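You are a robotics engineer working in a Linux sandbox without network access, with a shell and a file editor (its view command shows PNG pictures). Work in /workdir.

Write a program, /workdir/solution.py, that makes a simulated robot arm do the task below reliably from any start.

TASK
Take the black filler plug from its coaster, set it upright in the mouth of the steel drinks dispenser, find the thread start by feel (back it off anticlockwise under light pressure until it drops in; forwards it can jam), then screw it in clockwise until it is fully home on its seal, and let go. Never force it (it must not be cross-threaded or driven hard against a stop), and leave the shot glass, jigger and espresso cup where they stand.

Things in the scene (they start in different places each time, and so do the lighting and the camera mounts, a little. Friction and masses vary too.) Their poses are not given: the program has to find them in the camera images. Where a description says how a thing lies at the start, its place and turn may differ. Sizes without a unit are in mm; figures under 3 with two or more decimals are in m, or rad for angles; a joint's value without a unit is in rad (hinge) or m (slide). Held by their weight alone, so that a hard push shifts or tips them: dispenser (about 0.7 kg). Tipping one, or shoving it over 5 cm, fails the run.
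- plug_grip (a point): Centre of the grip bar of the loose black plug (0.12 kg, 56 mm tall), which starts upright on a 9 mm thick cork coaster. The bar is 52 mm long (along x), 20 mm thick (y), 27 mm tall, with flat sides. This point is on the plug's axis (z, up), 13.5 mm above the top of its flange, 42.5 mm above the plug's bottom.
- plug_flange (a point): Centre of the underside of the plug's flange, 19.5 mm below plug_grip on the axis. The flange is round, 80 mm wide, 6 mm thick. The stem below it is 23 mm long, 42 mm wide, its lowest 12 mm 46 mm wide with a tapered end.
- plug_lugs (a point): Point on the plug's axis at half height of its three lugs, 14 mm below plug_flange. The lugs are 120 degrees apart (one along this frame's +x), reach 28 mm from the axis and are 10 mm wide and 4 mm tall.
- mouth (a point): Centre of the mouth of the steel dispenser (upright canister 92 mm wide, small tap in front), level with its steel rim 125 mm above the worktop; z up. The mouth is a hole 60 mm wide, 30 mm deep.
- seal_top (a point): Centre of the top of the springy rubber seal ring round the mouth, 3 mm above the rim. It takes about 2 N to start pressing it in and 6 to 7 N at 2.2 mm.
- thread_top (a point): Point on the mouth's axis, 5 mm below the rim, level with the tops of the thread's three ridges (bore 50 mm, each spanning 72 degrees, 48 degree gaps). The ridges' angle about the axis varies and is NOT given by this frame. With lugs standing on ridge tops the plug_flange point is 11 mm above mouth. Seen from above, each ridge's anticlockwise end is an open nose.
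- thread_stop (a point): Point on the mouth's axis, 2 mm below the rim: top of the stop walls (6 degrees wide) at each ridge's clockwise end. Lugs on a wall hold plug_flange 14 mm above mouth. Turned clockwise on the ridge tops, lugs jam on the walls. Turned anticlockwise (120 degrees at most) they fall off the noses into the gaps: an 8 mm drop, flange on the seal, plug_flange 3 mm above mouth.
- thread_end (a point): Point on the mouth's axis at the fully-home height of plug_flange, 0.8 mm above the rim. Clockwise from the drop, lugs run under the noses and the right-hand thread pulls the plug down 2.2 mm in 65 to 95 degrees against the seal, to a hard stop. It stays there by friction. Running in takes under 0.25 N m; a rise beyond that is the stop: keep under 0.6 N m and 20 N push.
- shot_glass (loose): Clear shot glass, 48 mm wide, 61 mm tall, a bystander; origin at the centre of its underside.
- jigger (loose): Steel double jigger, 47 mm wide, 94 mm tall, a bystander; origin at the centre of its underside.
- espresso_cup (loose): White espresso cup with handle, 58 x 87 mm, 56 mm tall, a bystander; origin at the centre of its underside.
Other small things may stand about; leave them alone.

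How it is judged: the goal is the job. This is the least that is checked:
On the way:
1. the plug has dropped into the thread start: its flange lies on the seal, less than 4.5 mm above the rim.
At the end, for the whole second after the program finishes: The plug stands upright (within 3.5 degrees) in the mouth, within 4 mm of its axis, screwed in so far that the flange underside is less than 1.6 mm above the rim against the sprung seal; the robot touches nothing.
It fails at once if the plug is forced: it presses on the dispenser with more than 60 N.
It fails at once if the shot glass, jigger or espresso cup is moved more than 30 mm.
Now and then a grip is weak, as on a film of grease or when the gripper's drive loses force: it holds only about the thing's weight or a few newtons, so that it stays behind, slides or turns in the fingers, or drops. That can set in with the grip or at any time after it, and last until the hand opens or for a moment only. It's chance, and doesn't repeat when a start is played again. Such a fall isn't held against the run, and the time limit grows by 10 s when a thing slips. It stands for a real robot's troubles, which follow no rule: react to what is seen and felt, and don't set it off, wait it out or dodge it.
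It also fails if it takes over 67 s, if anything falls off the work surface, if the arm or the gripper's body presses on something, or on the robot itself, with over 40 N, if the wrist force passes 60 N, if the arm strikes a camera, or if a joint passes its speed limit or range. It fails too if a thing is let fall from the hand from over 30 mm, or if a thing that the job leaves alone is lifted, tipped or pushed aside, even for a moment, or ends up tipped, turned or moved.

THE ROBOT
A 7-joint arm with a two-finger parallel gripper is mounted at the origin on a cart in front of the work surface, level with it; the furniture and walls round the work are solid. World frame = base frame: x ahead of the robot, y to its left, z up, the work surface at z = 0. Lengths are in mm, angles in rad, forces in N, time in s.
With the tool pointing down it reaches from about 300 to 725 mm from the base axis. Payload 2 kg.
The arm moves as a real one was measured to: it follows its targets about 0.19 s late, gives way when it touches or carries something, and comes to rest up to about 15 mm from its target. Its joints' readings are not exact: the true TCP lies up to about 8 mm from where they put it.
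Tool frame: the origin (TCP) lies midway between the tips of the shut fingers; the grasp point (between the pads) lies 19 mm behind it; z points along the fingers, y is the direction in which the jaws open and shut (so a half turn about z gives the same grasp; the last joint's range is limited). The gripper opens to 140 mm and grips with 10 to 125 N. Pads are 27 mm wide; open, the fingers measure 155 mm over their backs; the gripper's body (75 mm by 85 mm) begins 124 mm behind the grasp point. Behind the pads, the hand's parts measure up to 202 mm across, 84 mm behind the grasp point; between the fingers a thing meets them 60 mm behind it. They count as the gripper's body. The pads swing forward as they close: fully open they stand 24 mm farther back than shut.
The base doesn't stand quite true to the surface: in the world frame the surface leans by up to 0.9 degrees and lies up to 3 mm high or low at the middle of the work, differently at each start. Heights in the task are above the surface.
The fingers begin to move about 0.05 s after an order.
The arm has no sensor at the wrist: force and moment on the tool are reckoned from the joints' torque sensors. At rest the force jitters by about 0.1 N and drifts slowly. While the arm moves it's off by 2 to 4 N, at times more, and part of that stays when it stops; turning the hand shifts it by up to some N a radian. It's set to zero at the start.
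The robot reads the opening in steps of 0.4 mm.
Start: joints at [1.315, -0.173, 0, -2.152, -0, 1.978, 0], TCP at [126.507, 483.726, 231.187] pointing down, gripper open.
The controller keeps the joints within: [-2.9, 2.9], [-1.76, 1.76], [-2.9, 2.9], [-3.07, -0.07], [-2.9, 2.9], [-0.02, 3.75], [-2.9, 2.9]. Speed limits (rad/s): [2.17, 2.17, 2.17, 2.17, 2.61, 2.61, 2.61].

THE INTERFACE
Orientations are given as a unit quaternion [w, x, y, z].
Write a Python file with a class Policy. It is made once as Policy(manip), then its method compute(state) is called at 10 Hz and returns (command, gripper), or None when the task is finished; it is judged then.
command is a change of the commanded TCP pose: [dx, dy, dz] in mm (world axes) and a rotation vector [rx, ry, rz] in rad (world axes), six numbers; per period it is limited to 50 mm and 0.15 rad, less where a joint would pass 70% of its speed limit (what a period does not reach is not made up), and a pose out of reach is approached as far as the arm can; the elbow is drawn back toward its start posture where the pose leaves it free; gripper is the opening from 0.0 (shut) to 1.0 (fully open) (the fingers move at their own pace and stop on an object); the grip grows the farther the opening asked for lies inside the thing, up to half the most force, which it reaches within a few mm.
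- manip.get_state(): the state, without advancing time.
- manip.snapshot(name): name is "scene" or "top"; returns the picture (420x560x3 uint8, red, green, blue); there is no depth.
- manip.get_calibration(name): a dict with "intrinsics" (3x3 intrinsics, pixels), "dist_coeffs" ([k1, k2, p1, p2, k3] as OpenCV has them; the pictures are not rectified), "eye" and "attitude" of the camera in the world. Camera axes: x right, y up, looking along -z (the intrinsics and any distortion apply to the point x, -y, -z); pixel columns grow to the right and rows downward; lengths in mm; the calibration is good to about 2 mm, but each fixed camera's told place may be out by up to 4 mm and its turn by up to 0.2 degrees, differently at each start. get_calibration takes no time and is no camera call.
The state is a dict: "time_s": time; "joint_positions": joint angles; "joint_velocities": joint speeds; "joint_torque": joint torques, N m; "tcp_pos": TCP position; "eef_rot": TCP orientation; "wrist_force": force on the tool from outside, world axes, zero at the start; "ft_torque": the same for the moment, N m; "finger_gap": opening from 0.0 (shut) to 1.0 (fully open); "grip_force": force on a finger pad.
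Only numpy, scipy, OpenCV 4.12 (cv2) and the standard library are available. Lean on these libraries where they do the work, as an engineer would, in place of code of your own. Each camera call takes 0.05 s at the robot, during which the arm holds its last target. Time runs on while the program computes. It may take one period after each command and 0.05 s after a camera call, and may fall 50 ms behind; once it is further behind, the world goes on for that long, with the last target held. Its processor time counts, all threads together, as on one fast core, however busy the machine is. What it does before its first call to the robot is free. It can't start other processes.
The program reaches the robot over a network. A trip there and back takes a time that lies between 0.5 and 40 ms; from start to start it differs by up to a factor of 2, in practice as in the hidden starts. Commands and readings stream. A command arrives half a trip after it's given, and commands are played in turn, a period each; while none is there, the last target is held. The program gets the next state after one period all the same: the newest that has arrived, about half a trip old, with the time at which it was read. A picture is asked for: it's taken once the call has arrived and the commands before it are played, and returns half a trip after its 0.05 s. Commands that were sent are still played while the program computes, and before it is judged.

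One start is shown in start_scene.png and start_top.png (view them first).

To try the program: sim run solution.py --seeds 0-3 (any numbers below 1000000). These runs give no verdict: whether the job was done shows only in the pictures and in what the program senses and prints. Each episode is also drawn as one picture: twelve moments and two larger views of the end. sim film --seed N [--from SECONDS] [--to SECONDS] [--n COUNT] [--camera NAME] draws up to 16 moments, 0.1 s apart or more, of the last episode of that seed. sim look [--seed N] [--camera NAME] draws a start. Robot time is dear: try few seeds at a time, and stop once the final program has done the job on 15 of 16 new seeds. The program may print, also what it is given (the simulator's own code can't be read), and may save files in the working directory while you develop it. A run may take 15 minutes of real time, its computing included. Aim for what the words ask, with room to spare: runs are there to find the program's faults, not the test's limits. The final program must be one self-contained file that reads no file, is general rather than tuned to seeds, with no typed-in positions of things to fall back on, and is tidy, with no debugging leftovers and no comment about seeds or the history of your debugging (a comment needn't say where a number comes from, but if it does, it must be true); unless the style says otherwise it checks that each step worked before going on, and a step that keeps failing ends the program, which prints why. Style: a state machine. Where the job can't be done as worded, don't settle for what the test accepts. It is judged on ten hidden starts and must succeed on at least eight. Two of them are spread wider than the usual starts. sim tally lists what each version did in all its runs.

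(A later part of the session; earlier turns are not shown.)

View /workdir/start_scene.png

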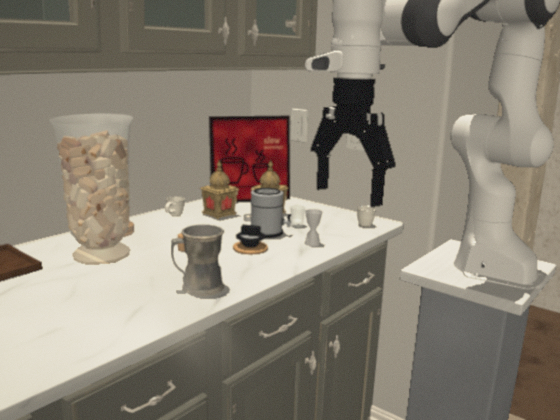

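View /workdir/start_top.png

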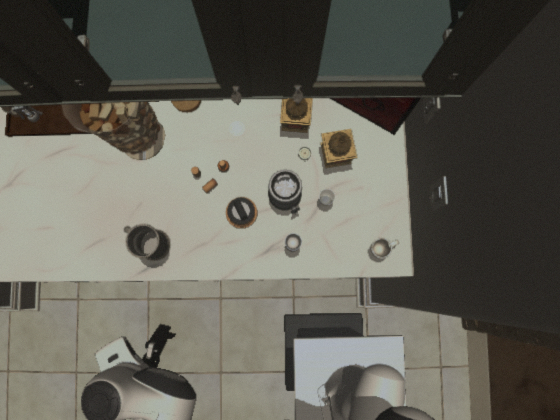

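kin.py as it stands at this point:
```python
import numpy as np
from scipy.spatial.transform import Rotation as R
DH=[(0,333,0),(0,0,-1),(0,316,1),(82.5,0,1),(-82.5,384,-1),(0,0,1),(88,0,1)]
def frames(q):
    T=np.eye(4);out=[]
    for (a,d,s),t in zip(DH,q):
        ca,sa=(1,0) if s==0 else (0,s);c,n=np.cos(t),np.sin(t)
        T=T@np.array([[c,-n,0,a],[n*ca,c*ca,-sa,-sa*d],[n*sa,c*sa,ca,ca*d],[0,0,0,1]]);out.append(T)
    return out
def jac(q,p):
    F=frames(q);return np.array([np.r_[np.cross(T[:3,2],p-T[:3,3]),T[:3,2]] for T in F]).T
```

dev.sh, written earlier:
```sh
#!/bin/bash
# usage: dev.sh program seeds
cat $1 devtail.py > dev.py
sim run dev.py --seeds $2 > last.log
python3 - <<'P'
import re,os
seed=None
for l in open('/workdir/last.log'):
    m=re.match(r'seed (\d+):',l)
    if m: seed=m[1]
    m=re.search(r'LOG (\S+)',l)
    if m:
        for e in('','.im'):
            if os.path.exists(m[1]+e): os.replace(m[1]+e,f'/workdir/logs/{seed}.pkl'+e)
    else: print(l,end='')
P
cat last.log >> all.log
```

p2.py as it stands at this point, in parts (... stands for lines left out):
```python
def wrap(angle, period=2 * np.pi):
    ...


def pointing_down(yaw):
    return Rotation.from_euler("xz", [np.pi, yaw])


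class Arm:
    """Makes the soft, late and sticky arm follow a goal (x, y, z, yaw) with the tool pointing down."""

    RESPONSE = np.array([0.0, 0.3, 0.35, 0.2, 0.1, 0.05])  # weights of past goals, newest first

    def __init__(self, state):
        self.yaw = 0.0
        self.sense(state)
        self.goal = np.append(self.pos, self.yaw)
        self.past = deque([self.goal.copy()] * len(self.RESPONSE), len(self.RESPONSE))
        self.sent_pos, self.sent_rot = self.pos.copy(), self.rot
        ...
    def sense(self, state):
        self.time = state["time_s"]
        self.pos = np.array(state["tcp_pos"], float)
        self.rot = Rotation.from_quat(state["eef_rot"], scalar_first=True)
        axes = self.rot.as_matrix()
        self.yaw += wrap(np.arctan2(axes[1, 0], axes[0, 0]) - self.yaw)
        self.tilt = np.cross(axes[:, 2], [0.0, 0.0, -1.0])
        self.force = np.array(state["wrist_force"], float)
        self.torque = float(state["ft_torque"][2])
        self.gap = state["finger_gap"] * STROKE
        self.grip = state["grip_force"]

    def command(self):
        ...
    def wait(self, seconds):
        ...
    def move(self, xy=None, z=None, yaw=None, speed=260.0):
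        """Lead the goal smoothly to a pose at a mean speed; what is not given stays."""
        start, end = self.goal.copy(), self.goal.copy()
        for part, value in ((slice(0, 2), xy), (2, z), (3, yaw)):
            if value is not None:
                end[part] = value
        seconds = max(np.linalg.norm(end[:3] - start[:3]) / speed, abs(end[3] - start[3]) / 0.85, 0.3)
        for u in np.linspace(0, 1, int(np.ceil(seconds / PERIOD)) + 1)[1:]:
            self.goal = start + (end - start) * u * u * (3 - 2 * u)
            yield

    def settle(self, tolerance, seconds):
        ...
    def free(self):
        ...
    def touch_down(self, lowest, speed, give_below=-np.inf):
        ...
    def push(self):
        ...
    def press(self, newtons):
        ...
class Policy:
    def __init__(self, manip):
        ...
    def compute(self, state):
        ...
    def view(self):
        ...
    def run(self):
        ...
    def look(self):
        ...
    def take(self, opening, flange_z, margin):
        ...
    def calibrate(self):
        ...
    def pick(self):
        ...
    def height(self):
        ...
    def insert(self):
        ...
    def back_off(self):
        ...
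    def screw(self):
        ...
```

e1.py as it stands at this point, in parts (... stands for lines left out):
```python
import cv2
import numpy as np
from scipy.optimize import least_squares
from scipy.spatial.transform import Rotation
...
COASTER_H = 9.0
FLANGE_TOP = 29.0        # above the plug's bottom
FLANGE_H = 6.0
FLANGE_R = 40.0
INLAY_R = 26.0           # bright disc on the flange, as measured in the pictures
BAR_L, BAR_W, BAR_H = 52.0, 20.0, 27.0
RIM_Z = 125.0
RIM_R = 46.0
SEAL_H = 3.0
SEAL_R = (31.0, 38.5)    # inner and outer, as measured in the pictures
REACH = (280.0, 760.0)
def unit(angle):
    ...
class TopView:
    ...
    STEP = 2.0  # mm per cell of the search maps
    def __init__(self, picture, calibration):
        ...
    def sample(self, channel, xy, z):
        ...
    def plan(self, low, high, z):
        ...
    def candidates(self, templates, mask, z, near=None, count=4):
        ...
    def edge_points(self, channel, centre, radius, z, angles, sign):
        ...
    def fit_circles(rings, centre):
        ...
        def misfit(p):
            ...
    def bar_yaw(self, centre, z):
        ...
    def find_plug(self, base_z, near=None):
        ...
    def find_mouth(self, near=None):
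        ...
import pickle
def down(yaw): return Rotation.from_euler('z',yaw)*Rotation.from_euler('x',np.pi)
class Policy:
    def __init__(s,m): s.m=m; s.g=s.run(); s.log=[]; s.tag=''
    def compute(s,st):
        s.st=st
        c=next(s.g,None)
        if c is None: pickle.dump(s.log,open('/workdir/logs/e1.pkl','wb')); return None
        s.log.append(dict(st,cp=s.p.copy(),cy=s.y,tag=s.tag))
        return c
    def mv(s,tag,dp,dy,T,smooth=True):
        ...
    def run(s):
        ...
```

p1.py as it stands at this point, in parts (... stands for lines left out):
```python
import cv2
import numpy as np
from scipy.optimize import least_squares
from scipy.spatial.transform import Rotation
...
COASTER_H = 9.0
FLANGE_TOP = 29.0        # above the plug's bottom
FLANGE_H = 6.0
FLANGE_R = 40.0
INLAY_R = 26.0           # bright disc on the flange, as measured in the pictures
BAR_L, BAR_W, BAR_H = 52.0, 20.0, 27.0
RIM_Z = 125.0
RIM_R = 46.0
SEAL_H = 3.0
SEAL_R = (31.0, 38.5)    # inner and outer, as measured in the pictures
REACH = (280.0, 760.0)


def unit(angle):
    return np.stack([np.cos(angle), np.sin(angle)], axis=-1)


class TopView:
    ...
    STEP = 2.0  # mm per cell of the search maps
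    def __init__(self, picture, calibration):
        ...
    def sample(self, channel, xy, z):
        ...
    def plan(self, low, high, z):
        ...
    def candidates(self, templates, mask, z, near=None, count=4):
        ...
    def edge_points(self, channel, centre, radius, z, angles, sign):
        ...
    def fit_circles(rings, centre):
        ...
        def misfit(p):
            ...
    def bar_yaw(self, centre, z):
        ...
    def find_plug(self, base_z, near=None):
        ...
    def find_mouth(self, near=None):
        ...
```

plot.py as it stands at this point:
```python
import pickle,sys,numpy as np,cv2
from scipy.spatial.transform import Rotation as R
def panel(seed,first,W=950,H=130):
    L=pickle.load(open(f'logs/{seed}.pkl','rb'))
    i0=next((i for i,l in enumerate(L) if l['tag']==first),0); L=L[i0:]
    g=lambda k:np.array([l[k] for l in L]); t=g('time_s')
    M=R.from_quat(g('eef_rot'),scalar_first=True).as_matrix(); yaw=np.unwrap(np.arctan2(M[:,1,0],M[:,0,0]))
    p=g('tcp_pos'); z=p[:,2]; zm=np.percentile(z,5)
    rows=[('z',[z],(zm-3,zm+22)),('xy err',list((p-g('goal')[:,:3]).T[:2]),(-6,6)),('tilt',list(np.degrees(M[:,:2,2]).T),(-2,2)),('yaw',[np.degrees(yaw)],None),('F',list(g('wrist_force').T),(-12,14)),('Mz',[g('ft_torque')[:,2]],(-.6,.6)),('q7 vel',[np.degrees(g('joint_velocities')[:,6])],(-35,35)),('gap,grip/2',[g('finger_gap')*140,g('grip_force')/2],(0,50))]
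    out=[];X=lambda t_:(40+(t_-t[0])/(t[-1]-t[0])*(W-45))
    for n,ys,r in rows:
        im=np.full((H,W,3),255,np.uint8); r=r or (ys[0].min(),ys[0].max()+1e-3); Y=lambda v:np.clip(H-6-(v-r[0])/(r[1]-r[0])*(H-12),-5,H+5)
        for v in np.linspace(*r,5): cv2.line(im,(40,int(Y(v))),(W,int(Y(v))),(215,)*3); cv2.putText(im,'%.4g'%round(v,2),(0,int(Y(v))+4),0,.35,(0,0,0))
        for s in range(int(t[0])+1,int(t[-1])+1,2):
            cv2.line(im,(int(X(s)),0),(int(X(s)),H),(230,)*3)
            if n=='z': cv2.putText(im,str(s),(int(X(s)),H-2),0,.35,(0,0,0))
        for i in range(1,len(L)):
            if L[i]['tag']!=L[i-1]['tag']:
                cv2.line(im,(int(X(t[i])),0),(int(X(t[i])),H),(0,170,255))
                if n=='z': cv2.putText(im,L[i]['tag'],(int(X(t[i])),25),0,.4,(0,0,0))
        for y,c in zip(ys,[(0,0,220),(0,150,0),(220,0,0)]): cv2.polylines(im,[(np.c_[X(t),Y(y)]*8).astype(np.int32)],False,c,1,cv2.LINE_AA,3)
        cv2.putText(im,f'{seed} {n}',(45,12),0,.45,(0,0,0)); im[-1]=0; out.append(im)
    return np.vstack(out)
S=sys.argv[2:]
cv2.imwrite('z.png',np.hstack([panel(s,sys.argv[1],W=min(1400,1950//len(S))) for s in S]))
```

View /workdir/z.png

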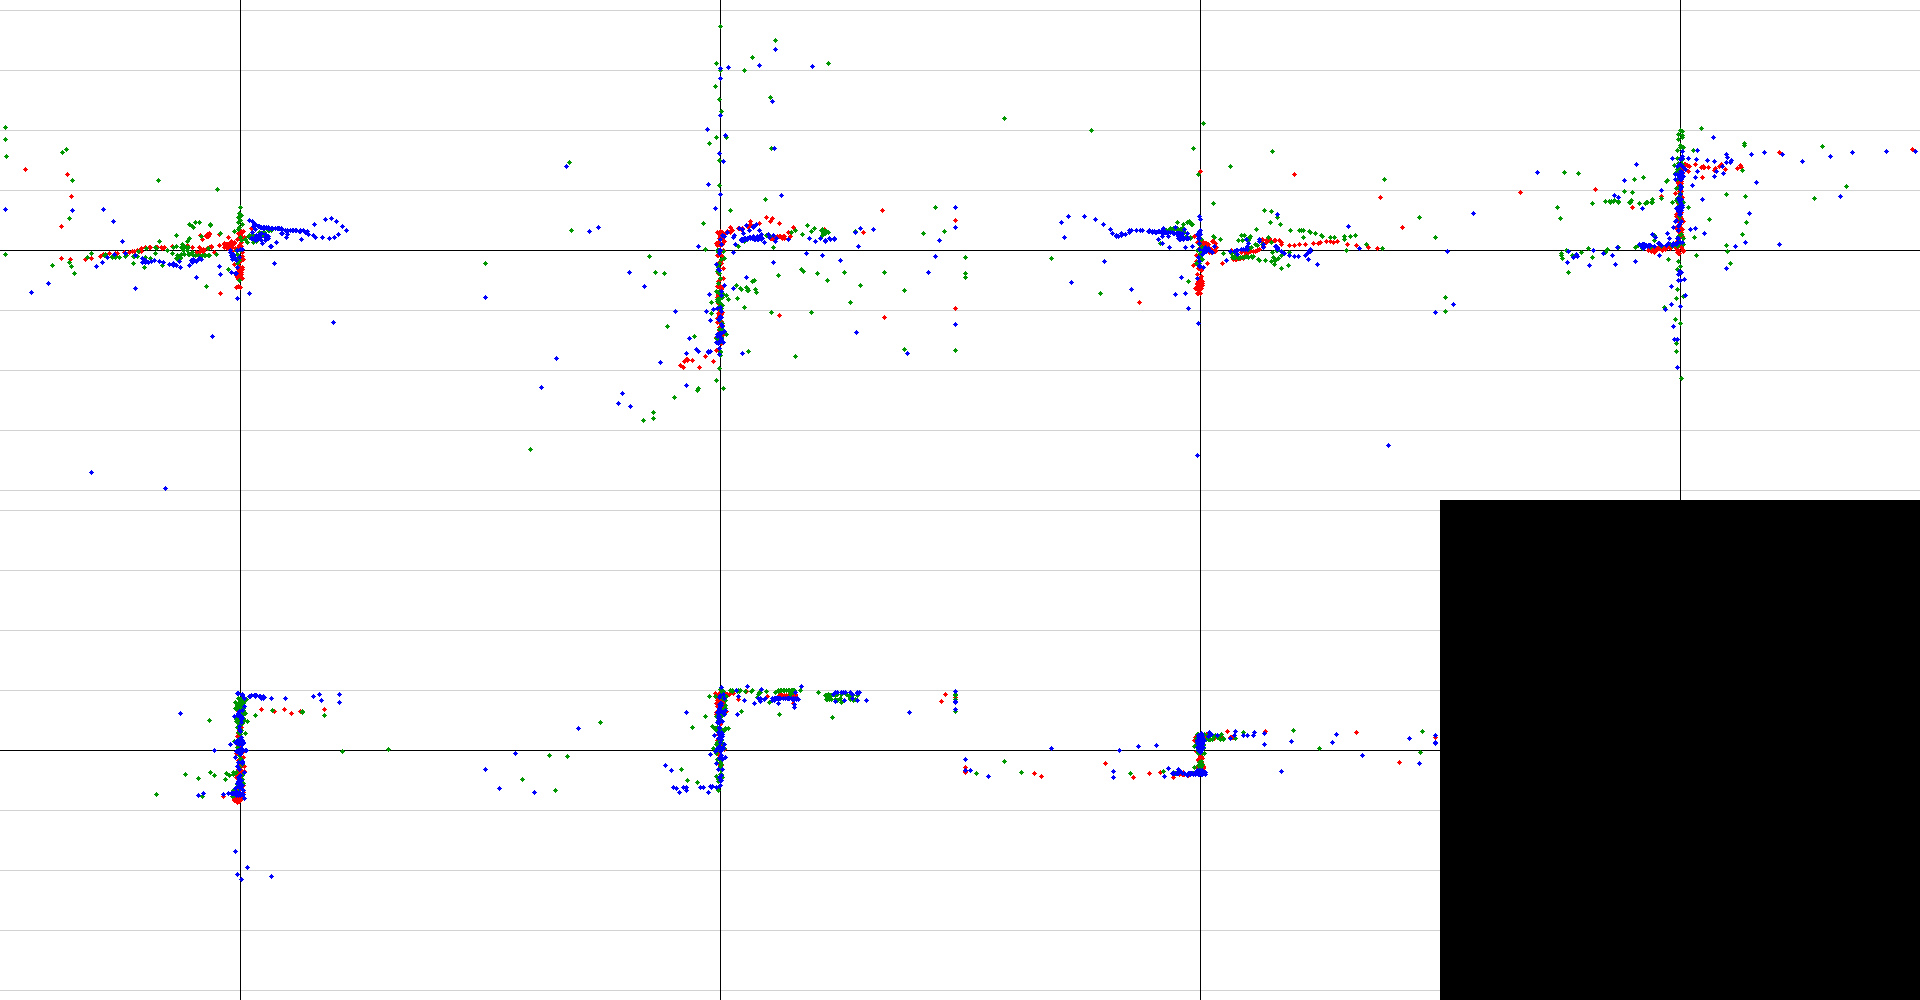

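```bash
cd /workdir; cat > p0.py <<'E'
"""Screw the filler plug into the drinks dispenser.

The top camera finds the plug and the mouth. A quarter turn of the plug on its coaster and a second
look give the offset between that camera and the arm. Heights, the thread start and the stop are
found by feel. Lengths are in mm, angles in rad, forces in N and torques in N m.
"""
from collections import deque

E
cat > p2.py <<'E'


def wrap(angle, period=2 * np.pi):
    return (angle + period / 2) % period - period / 2


def bearing(xy):
    return np.arctan2(xy[1], xy[0])


def pointing_down(yaw):
    return Rotation.from_euler("xz", [np.pi, yaw])


class Arm:
    """Makes the soft, late and sticky arm follow a goal (x, y, z, yaw) with the tool pointing down.

    The arm acts as a spring between its target and its pose. The target is therefore set off from
    the goal by the stretch that gives the joint torques needed for friction, load and push.
    """

    # Modified DH rows: a (m), d (m), twist (quarter turns).
    LINKS = ((0, 0.333, 0), (0, 0, -1), (0, 0.316, 1), (0.0825, 0, 1), (-0.0825, 0.384, -1), (0, 0, 1), (0.088, 0, 1))
    FLANGE, TCP = 0.107, 0.351  # m beyond the last joint
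    JOINT_SPRING = np.diag([40.0, 30.0, 50.0, 25.0, 35.0, 25.0, 10.0])
    FLANGE_SPRING = np.diag([400.0, 400.0, 400.0, 15.0, 15.0, 15.0])
    YAW_SPRING = JOINT_SPRING[6, 6] + FLANGE_SPRING[5, 5]
    FRICTION = np.array([0.3, 0.95, 0.3, 0.63, 0.7, 0.72, 0.0])
    HAND_WEIGHT = 1.5  # the part that the controller does not carry
    RESPONSE = np.array([0.0, 0.22, 0.4, 0.23, 0.1, 0.05])  # weights of past goals, newest first

    def __init__(self, state):
        self.yaw = 0.0
        self.sense(state)
        self.goal = np.append(self.pos, self.yaw)
        self.past = deque([self.goal.copy()] * len(self.RESPONSE), len(self.RESPONSE))
        self.sent_pos, self.sent_rot = self.pos.copy(), self.rot
        self.opening = STROKE
        self.payload = 0.0
        self.slide = np.zeros(7)  # share of each joint's friction that is made up for, signed
        self.trim = np.zeros(7)   # integral torque for what the model misses
        self.servo = True         # False: slide and trim are frozen and the tool may give way
        self.thrust = 0.0         # downward force asked for
        self.zero = 0.0           # vertical force read in free air

    def sense(self, state):
        self.joints = np.array(state["joint_positions"], float)
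        self.pos = np.array(state["tcp_pos"], float)
        self.rot = Rotation.from_quat(state["eef_rot"], scalar_first=True)
        self.yaw += wrap(bearing(self.rot.apply([1.0, 0.0, 0.0])) - self.yaw)
        self.force_z = float(state["wrist_force"][2])
        self.gap = state["finger_gap"] * STROKE
        self.grip = state["grip_force"]

    @property
    def push(self):
        return self.force_z - self.zero

    def jacobians(self):
        """Jacobians at the TCP and at the flange, in m and rad."""
        rot, origin, axes, origins = np.eye(3), np.zeros(3), [], []
        for (a, d, twist), angle in zip(self.LINKS, self.joints):
            origin = origin + a * rot[:, 0]
            rot = rot @ Rotation.from_euler("XZ", [twist * np.pi / 2, angle]).as_matrix()
            origin = origin + d * rot[:, 2]
            axes.append(rot[:, 2])
            origins.append(origin)
        return [np.hstack([np.cross(axes, origin + length * rot[:, 2] - np.array(origins)), axes]).T
                for length in (self.TCP, self.FLANGE)]

    def command(self):
        """This period's order to the robot."""
        at_tcp, at_flange = self.jacobians()
        spring = self.JOINT_SPRING + at_flange.T @ self.FLANGE_SPRING @ at_flange
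        if self.servo:
            to_joints = np.linalg.pinv(at_tcp)
            expected = self.RESPONSE @ np.array(self.past)
            tilt = np.cross(self.rot.apply([0.0, 0.0, 1.0]), [0.0, 0.0, -1.0])
            error = to_joints @ np.append((expected[:3] - self.pos) / 1000, tilt)
            step = to_joints[:, :3] @ (self.goal[:3] - self.past[0][:3]) / 1000
            self.slide = np.clip(self.slide * A1 + (A2 * step + error) / A3, -1, 1)
            if np.linalg.norm(np.ptp(np.array(self.past)[:, :3], axis=0)) < 25.0:
                self.trim = np.clip(self.trim + np.clip(A4 * spring @ error, -0.1, 0.1), -0.7, 0.7)
                self.trim[6] = 0.0
        self.past.appendleft(self.goal.copy())

        lift = self.HAND_WEIGHT + self.payload - self.thrust
        torque = self.FRICTION * self.slide + self.trim + at_tcp[2] * lift
        stretch = at_tcp @ np.linalg.solve(spring, torque)
        shift = self.goal[:3] + 1000 * stretch[:3] - self.sent_pos
        shift *= 48.0 / max(48.0, np.linalg.norm(shift))
        wanted = Rotation.from_rotvec([stretch[3], stretch[4], 0.0]) * pointing_down(self.goal[3])
        turn = (wanted * self.sent_rot.inv()).as_rotvec()
        turn *= 0.14 / max(0.14, np.linalg.norm(turn))
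        self.sent_pos += shift
        self.sent_rot = Rotation.from_rotvec(turn) * self.sent_rot
        return np.append(shift, turn), self.opening / STROKE

    def wait(self, seconds):
        for _ in range(round(seconds / PERIOD)):
            yield

    def move(self, xy=None, z=None, yaw=None, speed=260.0):
        """Lead the goal smoothly to a pose at a mean speed; what is not given stays."""
        start, end = self.goal.copy(), self.goal.copy()
        for part, value in ((slice(0, 2), xy), (2, z), (3, yaw)):
            if value is not None:
                end[part] = value
        seconds = max(np.linalg.norm(end[:3] - start[:3]) / speed, abs(end[3] - start[3]) / 0.85, 0.3)
        for u in np.linspace(0, 1, int(np.ceil(seconds / PERIOD)) + 1)[1:]:
            self.goal = start + (end - start) * u * u * (3 - 2 * u)
            yield
E
cat > osim.py <<'E'
import numpy as np,sys,itertools
from kin import *
PERIOD=.1;STROKE=140.
src=open('p0.py').read()+open('p1.py').read()+open('p2.py').read();exec(src)
def fk(q):
    T=frames(q)[-1];return T[:3,3]+T[:3,2]*350.866,R.from_matrix(T[:3,:3])
def episode(seed,verbose=False):
    g=np.random.default_rng(seed)
    q0=np.array([1.315,-0.173,0,-2.152,0,1.978,0]);q=q0.copy();qt=q.copy();qf=q.copy()
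    f=np.array([.7,1.02,.7,.68,.8,.78,.32])*g.uniform(.85,1.2,7);b=np.array([0,0,0,0,0,.05,-.05])+g.normal(0,.12,7)
    st=lambda:dict(joint_positions=q,tcp_pos=fk(q)[0],eef_rot=fk(q)[1].as_quat(scalar_first=True),wrist_force=[0,0,0],finger_gap=1,grip_force=0)
    arm=Arm(st());pc,rc=fk(q);P=np.array([g.uniform(400,580),g.uniform(-40,400)]);res=[]
    def sink(z,v):
        while arm.goal[2]>z: arm.goal[2]-=v/10; yield
    def rec(): res.append(np.linalg.norm(arm.pos[:2]-arm.goal[:2]))
    def prog():
        yield from arm.move(P,200,bearing(P)); yield from arm.move(z=85,speed=130)
        yield from sink(58,30);rec(); yield from sink(32,30);rec()
        yield from arm.wait(.3);yield from arm.move(z=42);yield from arm.wait(.6);rec();yield from arm.wait(1);rec()
        yield from sink(28,25);rec()
        yield from arm.move(z=200,speed=150);yield from arm.move(P*.8+[100,100],speed=200);yield from arm.move(z=185,speed=40)
        yield from sink(160,15);rec();yield from sink(145,15);rec()
    pend=[qt.copy()]*5
    for _ in prog():
        c,_g=arm.command();pc=pc+c[:3];rc=R.from_rotvec(c[3:])*rc
        for it in range(2):
            p,r=fk(qt);J=jac(qt,p);J[:3]/=1000;Ji=np.linalg.pinv(J)
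            qt=qt+Ji@np.r_[(pc-p)/1000,(rc*r.inv()).as_rotvec()]+(np.eye(7)-Ji@J)@(q0-qt)*np.array([0,0,1,0,0,0,0])*.04
        p,r=fk(q);J=jac(q,p);J[:3]/=1000;Jf=jac(q,p-r.as_matrix()[:,2]*244);Jf[:3]/=1000
        K=Arm.JOINT_SPRING+Jf.T@Arm.FLANGE_SPRING@Jf;D=.1*K;v=np.zeros(7)
        for k in range(5):
            pend.append(qt);qf=qf+(pend.pop(0)-qf)*.22
            tau=K@(qf-q)-b-J[2]*1.5
            for it in range(6):
                for i in range(7):
                    r_=tau[i]-D[i]@v+D[i,i]*v[i];v[i]=np.sign(r_)*max(abs(r_)-f[i],0)/D[i,i]
            q=q+v*.02
        arm.sense(st())
        if verbose:print(arm.pos[2].round(1),(arm.pos-arm.goal[:3]).round(1),arm.slide.round(1),arm.trim.round(2))
    return res
def job(a):
    globals().update(dict(zip(['A1','A2','A3','A4'],a)));r=np.array([episode(s) for s in range(6)])
    return a,r.mean(0).round(1),r.max(0).round(1)
if __name__=='__main__':
    from multiprocessing import Pool
    for r in Pool(4).imap(job,list(itertools.product([0,.6],[1.5,4],[.0015,.004,.01],[.08,.2]))):print(*r)
E
time OMP_NUM_THREADS=1 python3 osim.py
python3 - <<'E'
import pickle,numpy as np
exec(open('/workdir/osim.py').read().split('def fk')[0])
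l=pickle.load(open('/workdir/logs/e1.pkl','rb'))[230];a=Arm(l);J,Jf=a.jacobians();K=a.JOINT_SPRING+Jf.T@a.FLANGE_SPRING@Jf
C=J@np.linalg.solve(K,J.T);print(np.linalg.inv(C)[:,2]/1000,C[:,2]*1000)
E
```

```text
(0, 1.5, 0.0015, 0.08) [0.8 0.3 1.7 0.5 1.5 0.8 0.4] [1.1 0.5 3.1 0.8 2.7 1.3 0.7]
(0, 1.5, 0.0015, 0.2) [0.6 0.2 1.4 0.4 1.3 0.4 0.9] [0.8 0.4 2.8 0.7 2.9 0.7 1.4]
(0, 1.5, 0.004, 0.08) [0.8 0.4 1.6 0.3 1.1 1.1 0.6] [1.5 0.6 3.2 0.5 2.3 1.4 0.7]
(0, 1.5, 0.004, 0.2) [0.6 0.4 1.4 0.2 1.4 0.6 1.1] [1.1 0.6 2.9 0.5 2.8 0.8 1.8]
(0, 1.5, 0.01, 0.08) [0.8 0.6 1.4 0.7 1.8 1.4 0.8] [1.7 0.9 3.  1.  2.5 1.7 1.1]
(0, 1.5, 0.01, 0.2) [0.5 0.5 1.6 1.  1.9 0.8 1. ] [1.1 0.7 2.8 1.5 2.7 1.5 1.4]
(0, 4, 0.0015, 0.08) [0.9 0.3 1.7 0.4 1.6 0.6 0.3] [1.3 0.4 3.  0.7 2.9 0.9 0.6]
(0, 4, 0.0015, 0.2) [0.4 0.2 1.3 0.3 1.6 0.3 0.5] [0.9 0.4 2.7 0.6 3.  0.5 1.2]
(0, 4, 0.004, 0.08) [0.9 0.3 1.6 0.3 1.3 1.2 0.3] [1.5 0.4 3.  0.6 2.5 1.6 0.5]
(0, 4, 0.004, 0.2) [0.5 0.2 1.2 0.2 1.5 0.6 0.5] [1.  0.2 2.6 0.3 3.1 1.  1.1]
(0, 4, 0.01, 0.08) [0.8 0.4 1.3 0.7 1.2 1.5 0.5] [1.7 0.7 2.7 1.  2.1 1.8 1. ]
(0, 4, 0.01, 0.2) [0.4 0.4 1.1 1.  2.  0.6 0.7] [1.1 0.5 2.2 1.2 2.7 1.1 1.2]
(0.6, 1.5, 0.0015, 0.08) [0.8 0.3 1.7 0.5 1.6 0.7 0.6] [1.1 0.4 3.2 1.  3.  1.4 1. ]
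(0.6, 1.5, 0.0015, 0.2) [0.6 0.2 1.3 0.5 1.4 0.5 0.5] [0.7 0.6 2.5 0.7 3.  0.9 0.9]
(0.6, 1.5, 0.004, 0.08) [0.8 0.3 1.6 0.6 1.4 0.9 0.4] [1.2 0.4 3.2 0.8 2.6 1.2 1. ]
(0.6, 1.5, 0.004, 0.2) [0.5 0.2 1.2 0.4 1.4 0.6 0.7] [0.8 0.4 2.6 0.6 3.  0.8 1.4]
(0.6, 1.5, 0.01, 0.08) [0.7 0.4 1.5 0.3 1.4 1.3 0.7] [1.3 0.6 2.7 0.5 2.8 1.7 0.9]
(0.6, 1.5, 0.01, 0.2) [0.4 0.3 1.3 0.3 1.3 0.8 1.1] [1.  0.4 2.4 0.4 3.1 1.2 1.9]
(0.6, 4, 0.0015, 0.08) [0.8 0.3 1.7 0.5 1.7 0.4 0.3] [1.2 0.4 3.2 0.9 3.  0.6 0.5]
(0.6, 4, 0.0015, 0.2) [0.5 0.2 1.2 0.5 1.5 0.4 0.5] [0.9 0.5 2.4 0.9 3.  0.7 0.9]
(0.6, 4, 0.004, 0.08) [0.9 0.3 1.7 0.4 1.6 0.7 0.4] [1.2 0.4 3.1 0.7 2.9 1.3 0.7]
(0.6, 4, 0.004, 0.2) [0.5 0.2 1.2 0.3 1.5 0.2 0.6] [0.8 0.4 2.5 0.6 2.8 0.4 1.4]
(0.6, 4, 0.01, 0.08) [0.8 0.3 1.5 0.4 1.2 1.  0.4] [1.3 0.4 2.7 0.6 2.5 1.1 0.8]
(0.6, 4, 0.01, 0.2) [0.5 0.2 1.1 0.3 1.5 0.4 0.6] [0.9 0.3 2.2 0.5 3.1 0.7 1.3]
[-1.79593189e-02 -9.80935124e-03  6.29140586e-01 -3.43170759e-02
  5.75182717e-02  1.10568596e-04] [ 0.77459674  0.42970431  1.88556802  1.22554416 -2.19238991 -0.01309537]

real	0m12.987s
user	0m46.952s
sys	0m0.139s
```

```bash
cd /workdir; python3 - <<'E'
s=open('p2.py').read()
s=s.replace('''        if self.servo:
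            to_joints = np.linalg.pinv(at_tcp)
''','''        to_joints = np.linalg.pinv(at_tcp)
        if self.pressing:
            self.slide = np.clip(0.5 * self.slide + self.pressing * to_joints[:, 2], -1, 1)
        elif self.servo:
''').replace("self.slide * A1 + (A2 * step + error) / A3","0.5 * self.slide + (4 * step + error) / 0.004").replace("A4 *","0.15 *")
s=s.replace('''        self.thrust = 0.0         # downward force asked for
''','''        self.pressing = 0         # under force control: -1 loading, 1 unloading
        self.thrust = 0.0         # downward force asked for
''').replace('''        self.joints = np''','''        self.time = state["time_s"]
        self.joints = np''')
s+='''
    def release(self):
        """Back to position control, from the height the tool is at."""
        self.servo, self.pressing, self.thrust = True, 0, 0.0
        self.goal[2] = self.pos[2]
        for goal in self.past:
            goal[2] = self.pos[2]

    def touch_down(self, lowest, speed, gate=np.inf, aim=2.0):
        """Sink until something is felt; False if `lowest` is reached first.

        The tool waits at the height `gate` until it is within `aim` of its goal sideways.
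        """
        readings, patience = [self.force_z], 20
        while self.pos[2] > lowest:
            off_aim = np.linalg.norm(self.goal[:2] - self.pos[:2]) > aim
            if off_aim and patience and gate - 0.1 < self.goal[2] < gate + speed * PERIOD:
                patience -= 1
            else:
                self.goal[2] -= speed * PERIOD
            yield
            readings.append(self.force_z)
            self.zero = float(np.median(readings[-15:]))
            held_up = self.pos[2] - self.RESPONSE @ np.array(self.past)[:, 2]
            if held_up > 1.5 and self.push > 1.8:
                self.goal[2], self.thrust, self.pressing = self.pos[2], 2.0, -1
                return True
        return False

    def press(self, newtons, direction=-1):
        """One period of force control along the vertical."""
        self.pressing = direction
        self.goal[2] = self.pos[2]
        self.thrust = np.clip(self.thrust + np.clip(0.28 * (newtons - self.push), -2.0, 2.0), -10.0, 18.0)

    def press_to(self, newtons):
        """Raise or lower the push until it passes `newtons`."""
        direction = -1 if newtons > self.push else 1
        for _ in range(25):
            self.press(newtons - 2.0 * direction, direction)
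            yield
            if (self.push - newtons) * direction < 0:
                return

    def halt_turn(self):
        self.goal[3] = self.yaw


class Drag:
    """Rise of the torque against a steady turn, read from how far the springy wrist falls behind.

    The reported moment drifts by tenths of a N m as the hand turns, which hides the rise sought.
    """

    SETTLE = 7  # periods until the turn is steady

    def __init__(self, arm, rate):
        self.arm, self.rate, self.lags = arm, rate, []

    def update(self):
        """Turn on for one period; returns the rise that has lasted three periods and the newest one."""
        arm = self.arm
        arm.goal[3] += self.rate * PERIOD
        self.lags.append(np.sign(self.rate) * (self.rate * arm.time - arm.yaw) * arm.YAW_SPRING)
        steady = self.lags[self.SETTLE:]
        if len(steady) < 5:
            return 0.0, 0.0
        rise = np.array(steady[-3:]) - np.median(steady[-20:-3])
        return rise.min(), rise[-1]


class StepFailed(Exception):
    """A step did not work; `retry` is the state to go on with, or None if nothing can be done."""

    def __init__(self, why, retry=None):
        super().__init__(why)
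        self.retry = retry


class Policy:
    """State machine. Each state is a generator that yields once per period and returns the next state."""

    def __init__(self, manip):
        self.manip = manip
        self.arm = Arm(manip.get_state())
        self.mouth = None       # xy as the camera sees it
        self.coaster = None     # xy as the camera sees it
        self.plug = None        # (xy, bar yaw) as the camera sees it
        self.plug_base = COASTER_H
        self.offset = None      # camera xy minus arm xy
        self.surface_z = None   # the work surface as the arm feels it
        self.tip_clearance = 0.0
        self.start_yaw = None   # hand yaw at the thread start
        self.state = self.look
        self.steps = self.run()

    def compute(self, state):
        self.arm.sense(state)
        try:
            next(self.steps)
        except StopIteration:
            return None
        return self.arm.command()

    def run(self):
        failures = Counter()
        while self.state:
            name = self.state.__name__
            try:
                self.state = yield from self.state()
            except StepFailed as failure:
                failures[name] += 1
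                print(f"{self.arm.time:.1f} s, {name}: {failure}")
                if failure.retry is None or failures[name] > MAX_RETRIES:
                    print(f"Giving up in {name}: {failure}")
                    self.arm.halt_turn()
                    self.arm.release()
                    yield
                    return
                self.state = failure.retry

    # Shared moves and checks

    def view(self):
        return TopView(self.manip.snapshot("top"), self.manip.get_calibration("top"))

    def flange_height(self):
        """Underside of the held plug's flange above the rim; the surface's lean makes it a few mm uncertain."""
        return self.arm.pos[2] - self.tip_clearance - FLANGE_H - self.surface_z - RIM_Z

    def grip_is_firm(self):
        return abs(self.arm.gap - HELD_GAP) < 3.0 and self.arm.grip > 35.0

    def holding(self, steps, retry):
        """Run `steps`, and break off if the grip weakens."""
        while True:
            try:
                next(steps)
            except StopIteration as done:
                return done.value
            yield
            if not self.grip_is_firm():
                self.arm.halt_turn()
                raise StepFailed(f"grip lost or weak (gap {self.arm.gap:.1f} mm, {self.arm.grip:.0f} N)", retry)

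    def clear_view(self, xy):
        """Rise, and swing the arm to the left of the camera's line of sight to xy."""
        arm = self.arm
        arm.release()
        yield from arm.move(z=TRAVEL_Z, speed=200.0)
        sight = xy + 0.4 * (self.manip.get_calibration("top")["eye"][:2] - xy)
        aside = bearing(sight) + 0.45
        turn = aside - bearing(arm.goal[:2])
        joint7 = arm.joints[6] + turn
        yield from arm.move(400.0 * unit(aside), yaw=arm.goal[3] + joint7 - np.clip(joint7, -2.2, 2.2))
        yield from arm.wait(0.3)

    def close_on_bar(self, lift):
        """From fingertips touching the flange: ease off by `lift` and grip the bar."""
        arm = self.arm
        yield
        touch_z = arm.pos[2]
        swing = PAD_SWING * ((arm.gap - 10.0) / (STROKE - 10.0)) ** 2
        arm.release()
        arm.goal[2] += lift + 1.0
        for _ in range(12):
            yield
            if arm.pos[2] > touch_z + lift / 2:
                break
        arm.servo, arm.opening = False, 0.0
        yield from arm.wait(0.5)
        self.tip_clearance = max(arm.pos[2] - touch_z - swing - PAD_SQUEEZE, 0.0)
        return touch_z + swing

    def grasp(self, opening, lift):
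        """Straddle the bar of the plug where it was seen, feel for the flange and grip."""
        arm = self.arm
        xy, yaw = self.plug
        known = self.offset is not None
        xy = xy - self.offset if known else xy
        # The bracket on the wrist is kept towards the middle of the work, away from walls.
        middle = bearing(xy) + 0.7 * np.sign(bearing(self.mouth) - bearing(self.plug[0]))
        yaw = middle + wrap(yaw - middle, np.pi)
        flange_z = (self.surface_z or 0.0) + self.plug_base + FLANGE_TOP
        doubt = 14.0 if self.surface_z is None else 3.0 if self.plug_base == COASTER_H else 12.0
        gate = flange_z + BAR_H + doubt
        arm.opening = opening
        yield from arm.move(xy, max(TRAVEL_Z, gate + 25.0), yaw)
        yield from arm.move(z=gate + 12.0, speed=140.0)
        if not (yield from arm.touch_down(flange_z - doubt - 3.0, 30.0, gate, 2.5)):
            raise StepFailed("no flange under the fingertips", self.look_again)
        if arm.pos[2] > flange_z + doubt + 3.0:
            raise StepFailed("the fingertips met something above the flange", self.look_again)
        felt_z = yield from self.close_on_bar(lift)
        if self.plug_base == COASTER_H:
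            self.surface_z = felt_z - COASTER_H - FLANGE_TOP
        if not self.grip_is_firm():
            raise StepFailed(f"no firm grip (gap {arm.gap:.1f} mm, {arm.grip:.0f} N)", self.look_again)
        return middle

    def spring_back(self):
        """How far the plug rises when a firm push is taken off: 3 mm on the seal, little on steel or when home."""
        yield from self.arm.press_to(FIRM_PUSH - 0.5)
        for _ in range(2):
            self.arm.press(FIRM_PUSH)
            yield
        low = self.arm.pos[2]
        yield from self.arm.press_to(1.5)
        return self.arm.pos[2] - low

    # States

    def look(self):
        """Find the plug and the dispenser's mouth."""
        yield
        view = self.view()
        self.plug, self.mouth = view.find_plug(COASTER_H), view.find_mouth()
        if self.plug is None or self.mouth is None:
            raise StepFailed("the plug or the dispenser is not to be seen", self.look)
        self.coaster = self.plug[0]
        return self.calibrate

    def look_again(self):
        """After a failed grasp or a slip: open the hand, get out of the way and find the plug anew."""
        arm = self.arm
        arm.opening, arm.payload = max(arm.opening, WIDE_OPENING), 0.0
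        yield from arm.wait(0.3)
        yield from self.clear_view(max(self.coaster, self.mouth, key=bearing))
        view = self.view()
        mouth = view.find_mouth()
        if mouth is not None:
            self.mouth = mouth
        for self.plug_base, near in ((COASTER_H, self.coaster), (IN_MOUTH_Z, self.mouth), (0.0, None)):
            self.plug = view.find_plug(self.plug_base, near)
            if self.plug is not None:
                return self.calibrate if self.offset is None else self.pick
        raise StepFailed("the plug does not stand upright anywhere in view")

    def calibrate(self):
        """Give the plug a quarter turn where it stands. Where it ends up shows where the hand truly was."""
        arm = self.arm
        middle = yield from self.grasp(WIDE_OPENING, 2.5)
        seen_before, held_at, yaw_before, rest_z = self.plug[0], arm.pos[:2], arm.yaw, arm.pos[2]
        arm.release()
        arm.goal[:2], arm.payload = held_at, PLUG_WEIGHT
        yield from arm.move(z=rest_z + 8.0)
        yield from arm.move(yaw=yaw_before + np.copysign(np.pi / 2, middle - yaw_before))
        yield from arm.touch_down(rest_z - 3.0, 20.0)
        yield from arm.wait(0.2)
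        firm, left_at, yaw_after = self.grip_is_firm(), arm.pos[:2], arm.yaw
        arm.opening, arm.payload = WIDE_OPENING, 0.0
        yield from arm.wait(0.2)
        yield from self.clear_view(seen_before)
        self.plug = self.view().find_plug(self.plug_base, seen_before)
        if self.plug is None:
            raise StepFailed("the plug is not where it was set down", self.look_again)
        # The pads centre the bar across its width; its offset along them turns with the hand.
        seen_after = self.plug[0]
        along = unit(yaw_before) @ (seen_before - seen_after + left_at - held_at) / (1 - np.cos(yaw_after - yaw_before))
        offset = seen_after - left_at - along * unit(yaw_after)
        DBG('cal', seen_before, seen_after, held_at, left_at, along, offset, np.degrees(wrap(self.plug[1] - yaw_after, np.pi)), self.surface_z, self.tip_clearance)
        if not firm or abs(wrap(self.plug[1] - yaw_after, np.pi)) > 0.15 or np.linalg.norm(offset) > 22.0:
            raise StepFailed("the plug did not turn with the hand", self.calibrate)
        self.offset = offset
        return self.pick

    def pick(self):
        """Grip the plug on its axis and lift it."""
        arm = self.arm
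        yield from self.grasp(NARROW_OPENING, 0.6)
        self.along = unit(arm.yaw) @ (self.plug[0] - self.offset - arm.pos[:2])
        DBG('pick', self.along, self.plug[0] - self.offset - arm.pos[:2], self.surface_z, self.tip_clearance)
        arm.release()
        arm.payload = PLUG_WEIGHT
        yield from self.holding(arm.move(z=TRAVEL_Z, speed=150.0), self.put_back)
        return self.insert

    def put_back(self):
        """The grip failed on the way up: stand the plug down again, if it is still in the hand."""
        arm = self.arm
        rest_z = self.surface_z + self.plug_base + FLANGE_TOP
        if arm.gap > HELD_GAP - 3.0:
            yield from arm.move(z=min(arm.pos[2], rest_z + BAR_H), speed=150.0)
            yield from arm.touch_down(rest_z - 3.0, 30.0)
        return self.look_again

    def insert(self):
        """Carry the plug over and lower it into the mouth until it stands on something."""
        arm = self.arm
        xy = self.mouth - self.offset
        yaw = bearing(xy) - 0.1  # leaves the last joint room for the whole turn either way
        rim_z = arm.pos[2] - self.flange_height()
        gate = rim_z + STEM_H + SEAL_H + 6.0

        def lower():
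            yield from arm.move(xy - self.along * unit(yaw), TRAVEL_Z, yaw, speed=220.0)
            yield from arm.move(z=gate + 14.0, speed=40.0)
            return (yield from arm.touch_down(rim_z - 10.0, 18.0, gate, 1.2))

        steps = lower()
        while True:
            try:
                next(steps)
            except StopIteration as done:
                touched = done.value
                break
            yield
            if arm.gap < HELD_GAP - 5.0:
                raise StepFailed("the plug fell from the hand", self.look_again)
        if not touched:
            raise StepFailed("nothing felt in the mouth")
        DBG('contact', self.flange_height(), arm.pos[:2] - arm.goal[:2])
        self.start_yaw = None
        return self.seat

    def seat(self):
        """Feel whether the lugs stand on the ridges or have gone through the gaps at once."""
        arm = self.arm
        rise = yield from self.holding(self.spring_back(), self.regrip)
        height = self.flange_height()
        DBG('seat', rise, height)
        if height > 18.5:
            raise StepFailed(f"the plug stands too high ({height:.1f} mm)", self.regrip)
        if rise > ON_SEAL_RISE and height < 10.0:
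            self.start_yaw = arm.yaw
            return self.screw
        return self.back_off

    def regrip(self):
        """Let the plug settle in the mouth between the loosened fingers, and take a fresh grip."""
        arm = self.arm
        arm.release()
        arm.opening, arm.payload = NARROW_OPENING, 0.0
        yield from arm.move(z=arm.pos[2] + 5.0)
        yield from arm.wait(0.3)
        if not (yield from arm.touch_down(self.surface_z + RIM_Z - 4.0, 20.0)):
            raise StepFailed("no flange under the fingertips", self.look_again)
        yield from self.close_on_bar(0.6)
        if not self.grip_is_firm():
            raise StepFailed(f"no firm grip (gap {arm.gap:.1f} mm, {arm.grip:.0f} N)", self.regrip)
        arm.payload = PLUG_WEIGHT
        return self.seat if self.start_yaw is None else self.screw

    def back_off(self):
        """Turn anticlockwise under light pressure until the lugs fall off the noses."""
        arm = self.arm

        def turn():
            yield from arm.press_to(LIGHT_PUSH - 2.0)
            first_yaw, first_z = arm.yaw, arm.pos[2]
            drag = Drag(arm, SEARCH_RATE)
            while arm.pos[2] > first_z - 5.0:
                if drag.update()[0] > 0.12 or arm.yaw - first_yaw > np.radians(130) or arm.joints[6] < -2.6:
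                    arm.halt_turn()
                    raise StepFailed("the plug did not drop", self.seat)
                arm.press(LIGHT_PUSH)
                yield
            self.start_yaw = arm.yaw - 0.35 * SEARCH_RATE  # the fall takes about 0.35 s to show
            arm.halt_turn()
            yield from arm.press_to(FIRM_PUSH - 2.0)
            DBG('drop', np.degrees(arm.yaw - first_yaw), first_z - arm.pos[2], self.flange_height())
            if first_z - arm.pos[2] < 7.5:
                self.start_yaw = None
                raise StepFailed("the plug dropped only part of the way", self.seat)

        yield from self.holding(turn(), self.regrip)
        return self.screw

    def screw(self):
        """Turn clockwise to the stop, slowly where it can come, and check that the thread holds the plug down."""
        arm = self.arm

        def turn():
            yield from arm.press_to(FIRM_PUSH - 2.0)
            for rate, until, sensed in ((RUN_IN_RATE, 45, 0.15), (CREEP_RATE, 135, STOP_RISE)):
                drag = Drag(arm, -rate)
                while self.start_yaw - arm.goal[3] < np.radians(until) and arm.joints[6] < 2.75:
                    lasting, newest = drag.update()
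                    if lasting > sensed or newest > 0.25:
                        DBG('rise', lasting, newest)
                        return True
                    arm.press(FIRM_PUSH)
                    yield
            return False

        stopped = yield from self.holding(turn(), self.regrip)
        arm.halt_turn()
        turned = np.degrees(self.start_yaw - arm.yaw)
        rise = yield from self.holding(self.spring_back(), self.regrip)
        DBG('home', stopped, turned, rise, self.flange_height())
        return self.let_go

    def let_go(self):
        arm = self.arm
        arm.opening, arm.payload = WIDE_OPENING, 0.0
        yield from arm.wait(0.3)
        arm.release()
        yield from arm.move(z=arm.pos[2] + 70.0, speed=80.0)
        yield from arm.wait(0.3)
        return None

def DBG(*a): print(*[np.round(x,2) if not isinstance(x,(str,bool)) else x for x in a])
'''
p0=open('p0.py').read().replace('import deque','import Counter, deque')
p1=open('p1.py').read().replace('''REACH = (280.0, 760.0)
''','''STEM_H = 23.0
IN_MOUTH_Z = RIM_Z + 7.0 - STEM_H  # the plug's bottom, midway between lying on the seal and on the ridges
PLUG_WEIGHT = 1.2

# The robot.
PERIOD = 0.1
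REACH = (280.0, 760.0)
STROKE = 140.0
PAD_SWING = 24.0         # how far back the pads stand when fully open
PAD_SQUEEZE = 0.5        # how far forward they are bent by the grip
HELD_GAP = 17.5          # opening read with the bar in a firm grip

# How the job is done.
TRAVEL_Z = 200.0
WIDE_OPENING, NARROW_OPENING = 48.0, 38.0
LIGHT_PUSH, FIRM_PUSH = 5.0, 10.0
SEARCH_RATE, RUN_IN_RATE, CREEP_RATE = np.radians([25.0, 25.0, 9.0])
STOP_RISE = 0.06
ON_SEAL_RISE = 1.5
MAX_RETRIES = 3
''')
open('solution.py','w').write(p0+p1+s)
E
cat >> plot.py <<'E'
E
python3 - <<'E'
s=open('/workdir/plot.py').read()
s=s.replace("('q7 vel',[np.degrees(g('joint_velocities')[:,6])],(-35,35))","('lagNm',[lag],(-.3,.7))").replace("    rows=","    cy=g('cy');v=np.r_[0,np.diff(cy)]*10;lag=-((cy-yaw+np.pi)%(2*np.pi)-np.pi-v*.336)*25\n    rows=").replace("[g('ft_torque')[:,2]],(-.6,.6)","[g('ft_torque')[:,2]],None")
open('/workdir/plot.py','w').write(s)
E
./dev.sh solution.py 1-3; python3 plot.py insert 1 2 3
```

View /workdir/z.png

```text
seed 1: stopped at 0.00 s: the program stopped with an error, or used up its computing time (0.0 s)
  peaks (forces smoothed over 0.04 s; joint_speed as a share of its limit): {'wrist_N': 0.0, 'joint_speed': 0.0}
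  printed:
    Traceback (most recent call last):
      File "/workdir/dev.py", line 724, in compute
        s._log.append(dict(st,cp=a.sent_pos.copy(),cy=a.goal[3],goal=a.goal.copy(),tag=getattr(s,'tag',None) or getattr(getattr(s,'state',None),'__name__','-'),tt=a.tilt_trim.copy()))
                                                                                                                                                                   ^^^^^^^^^^^
    AttributeError: 'Arm' object has no attribute 'tilt_trim'
seed 2: stopped at 0.00 s: the program stopped with an error, or used up its computing time (0.0 s)
  peaks (forces smoothed over 0.04 s; joint_speed as a share of its limit): {'wrist_N': 0.0, 'joint_speed': 0.0}
  printed:
    Traceback (most recent call last):
      File "/workdir/dev.py", line 724, in compute
        s._log.append(dict(st,cp=a.sent_pos.copy(),cy=a.goal[3],goal=a.goal.copy(),tag=getattr(s,'tag',None) or getattr(getattr(s,'state',None),'__name__','-'),tt=a.tilt_trim.copy()))
                                                                                                                                                                   ^^^^^^^^^^^
    AttributeError: 'Arm' object has no attribute 'tilt_trim'
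seed 3: stopped at 0.00 s: the program stopped with an error, or used up its computing time (0.0 s)
  peaks (forces smoothed over 0.04 s; joint_speed as a share of its limit): {'wrist_N': 0.0, 'joint_speed': 0.0}
  printed:
    Traceback (most recent call last):
      File "/workdir/dev.py", line 724, in compute
        s._log.append(dict(st,cp=a.sent_pos.copy(),cy=a.goal[3],goal=a.goal.copy(),tag=getattr(s,'tag',None) or getattr(getattr(s,'state',None),'__name__','-'),tt=a.tilt_trim.copy()))
                                                                                                                                                                   ^^^^^^^^^^^
    AttributeError: 'Arm' object has no attribute 'tilt_trim'
3 run
Traceback (most recent call last):
  File "/workdir/plot.py", line 26, in <module>
    cv2.imwrite('z.png',np.hstack([panel(s,sys.argv[1],W=min(1400,1950//len(S))) for s in S]))
                                   ~~~~~^^^^^^^^^^^^^^^^^^^^^^^^^^^^^^^^^^^^^^^^
  File "/workdir/plot.py", line 4, in panel
    L=pickle.load(open(f'logs/{seed}.pkl','rb'))
                  ~~~~^^^^^^^^^^^^^^^^^^^^^^^^^
FileNotFoundError: [Errno 2] No such file or directory: 'logs/2.pkl'
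```

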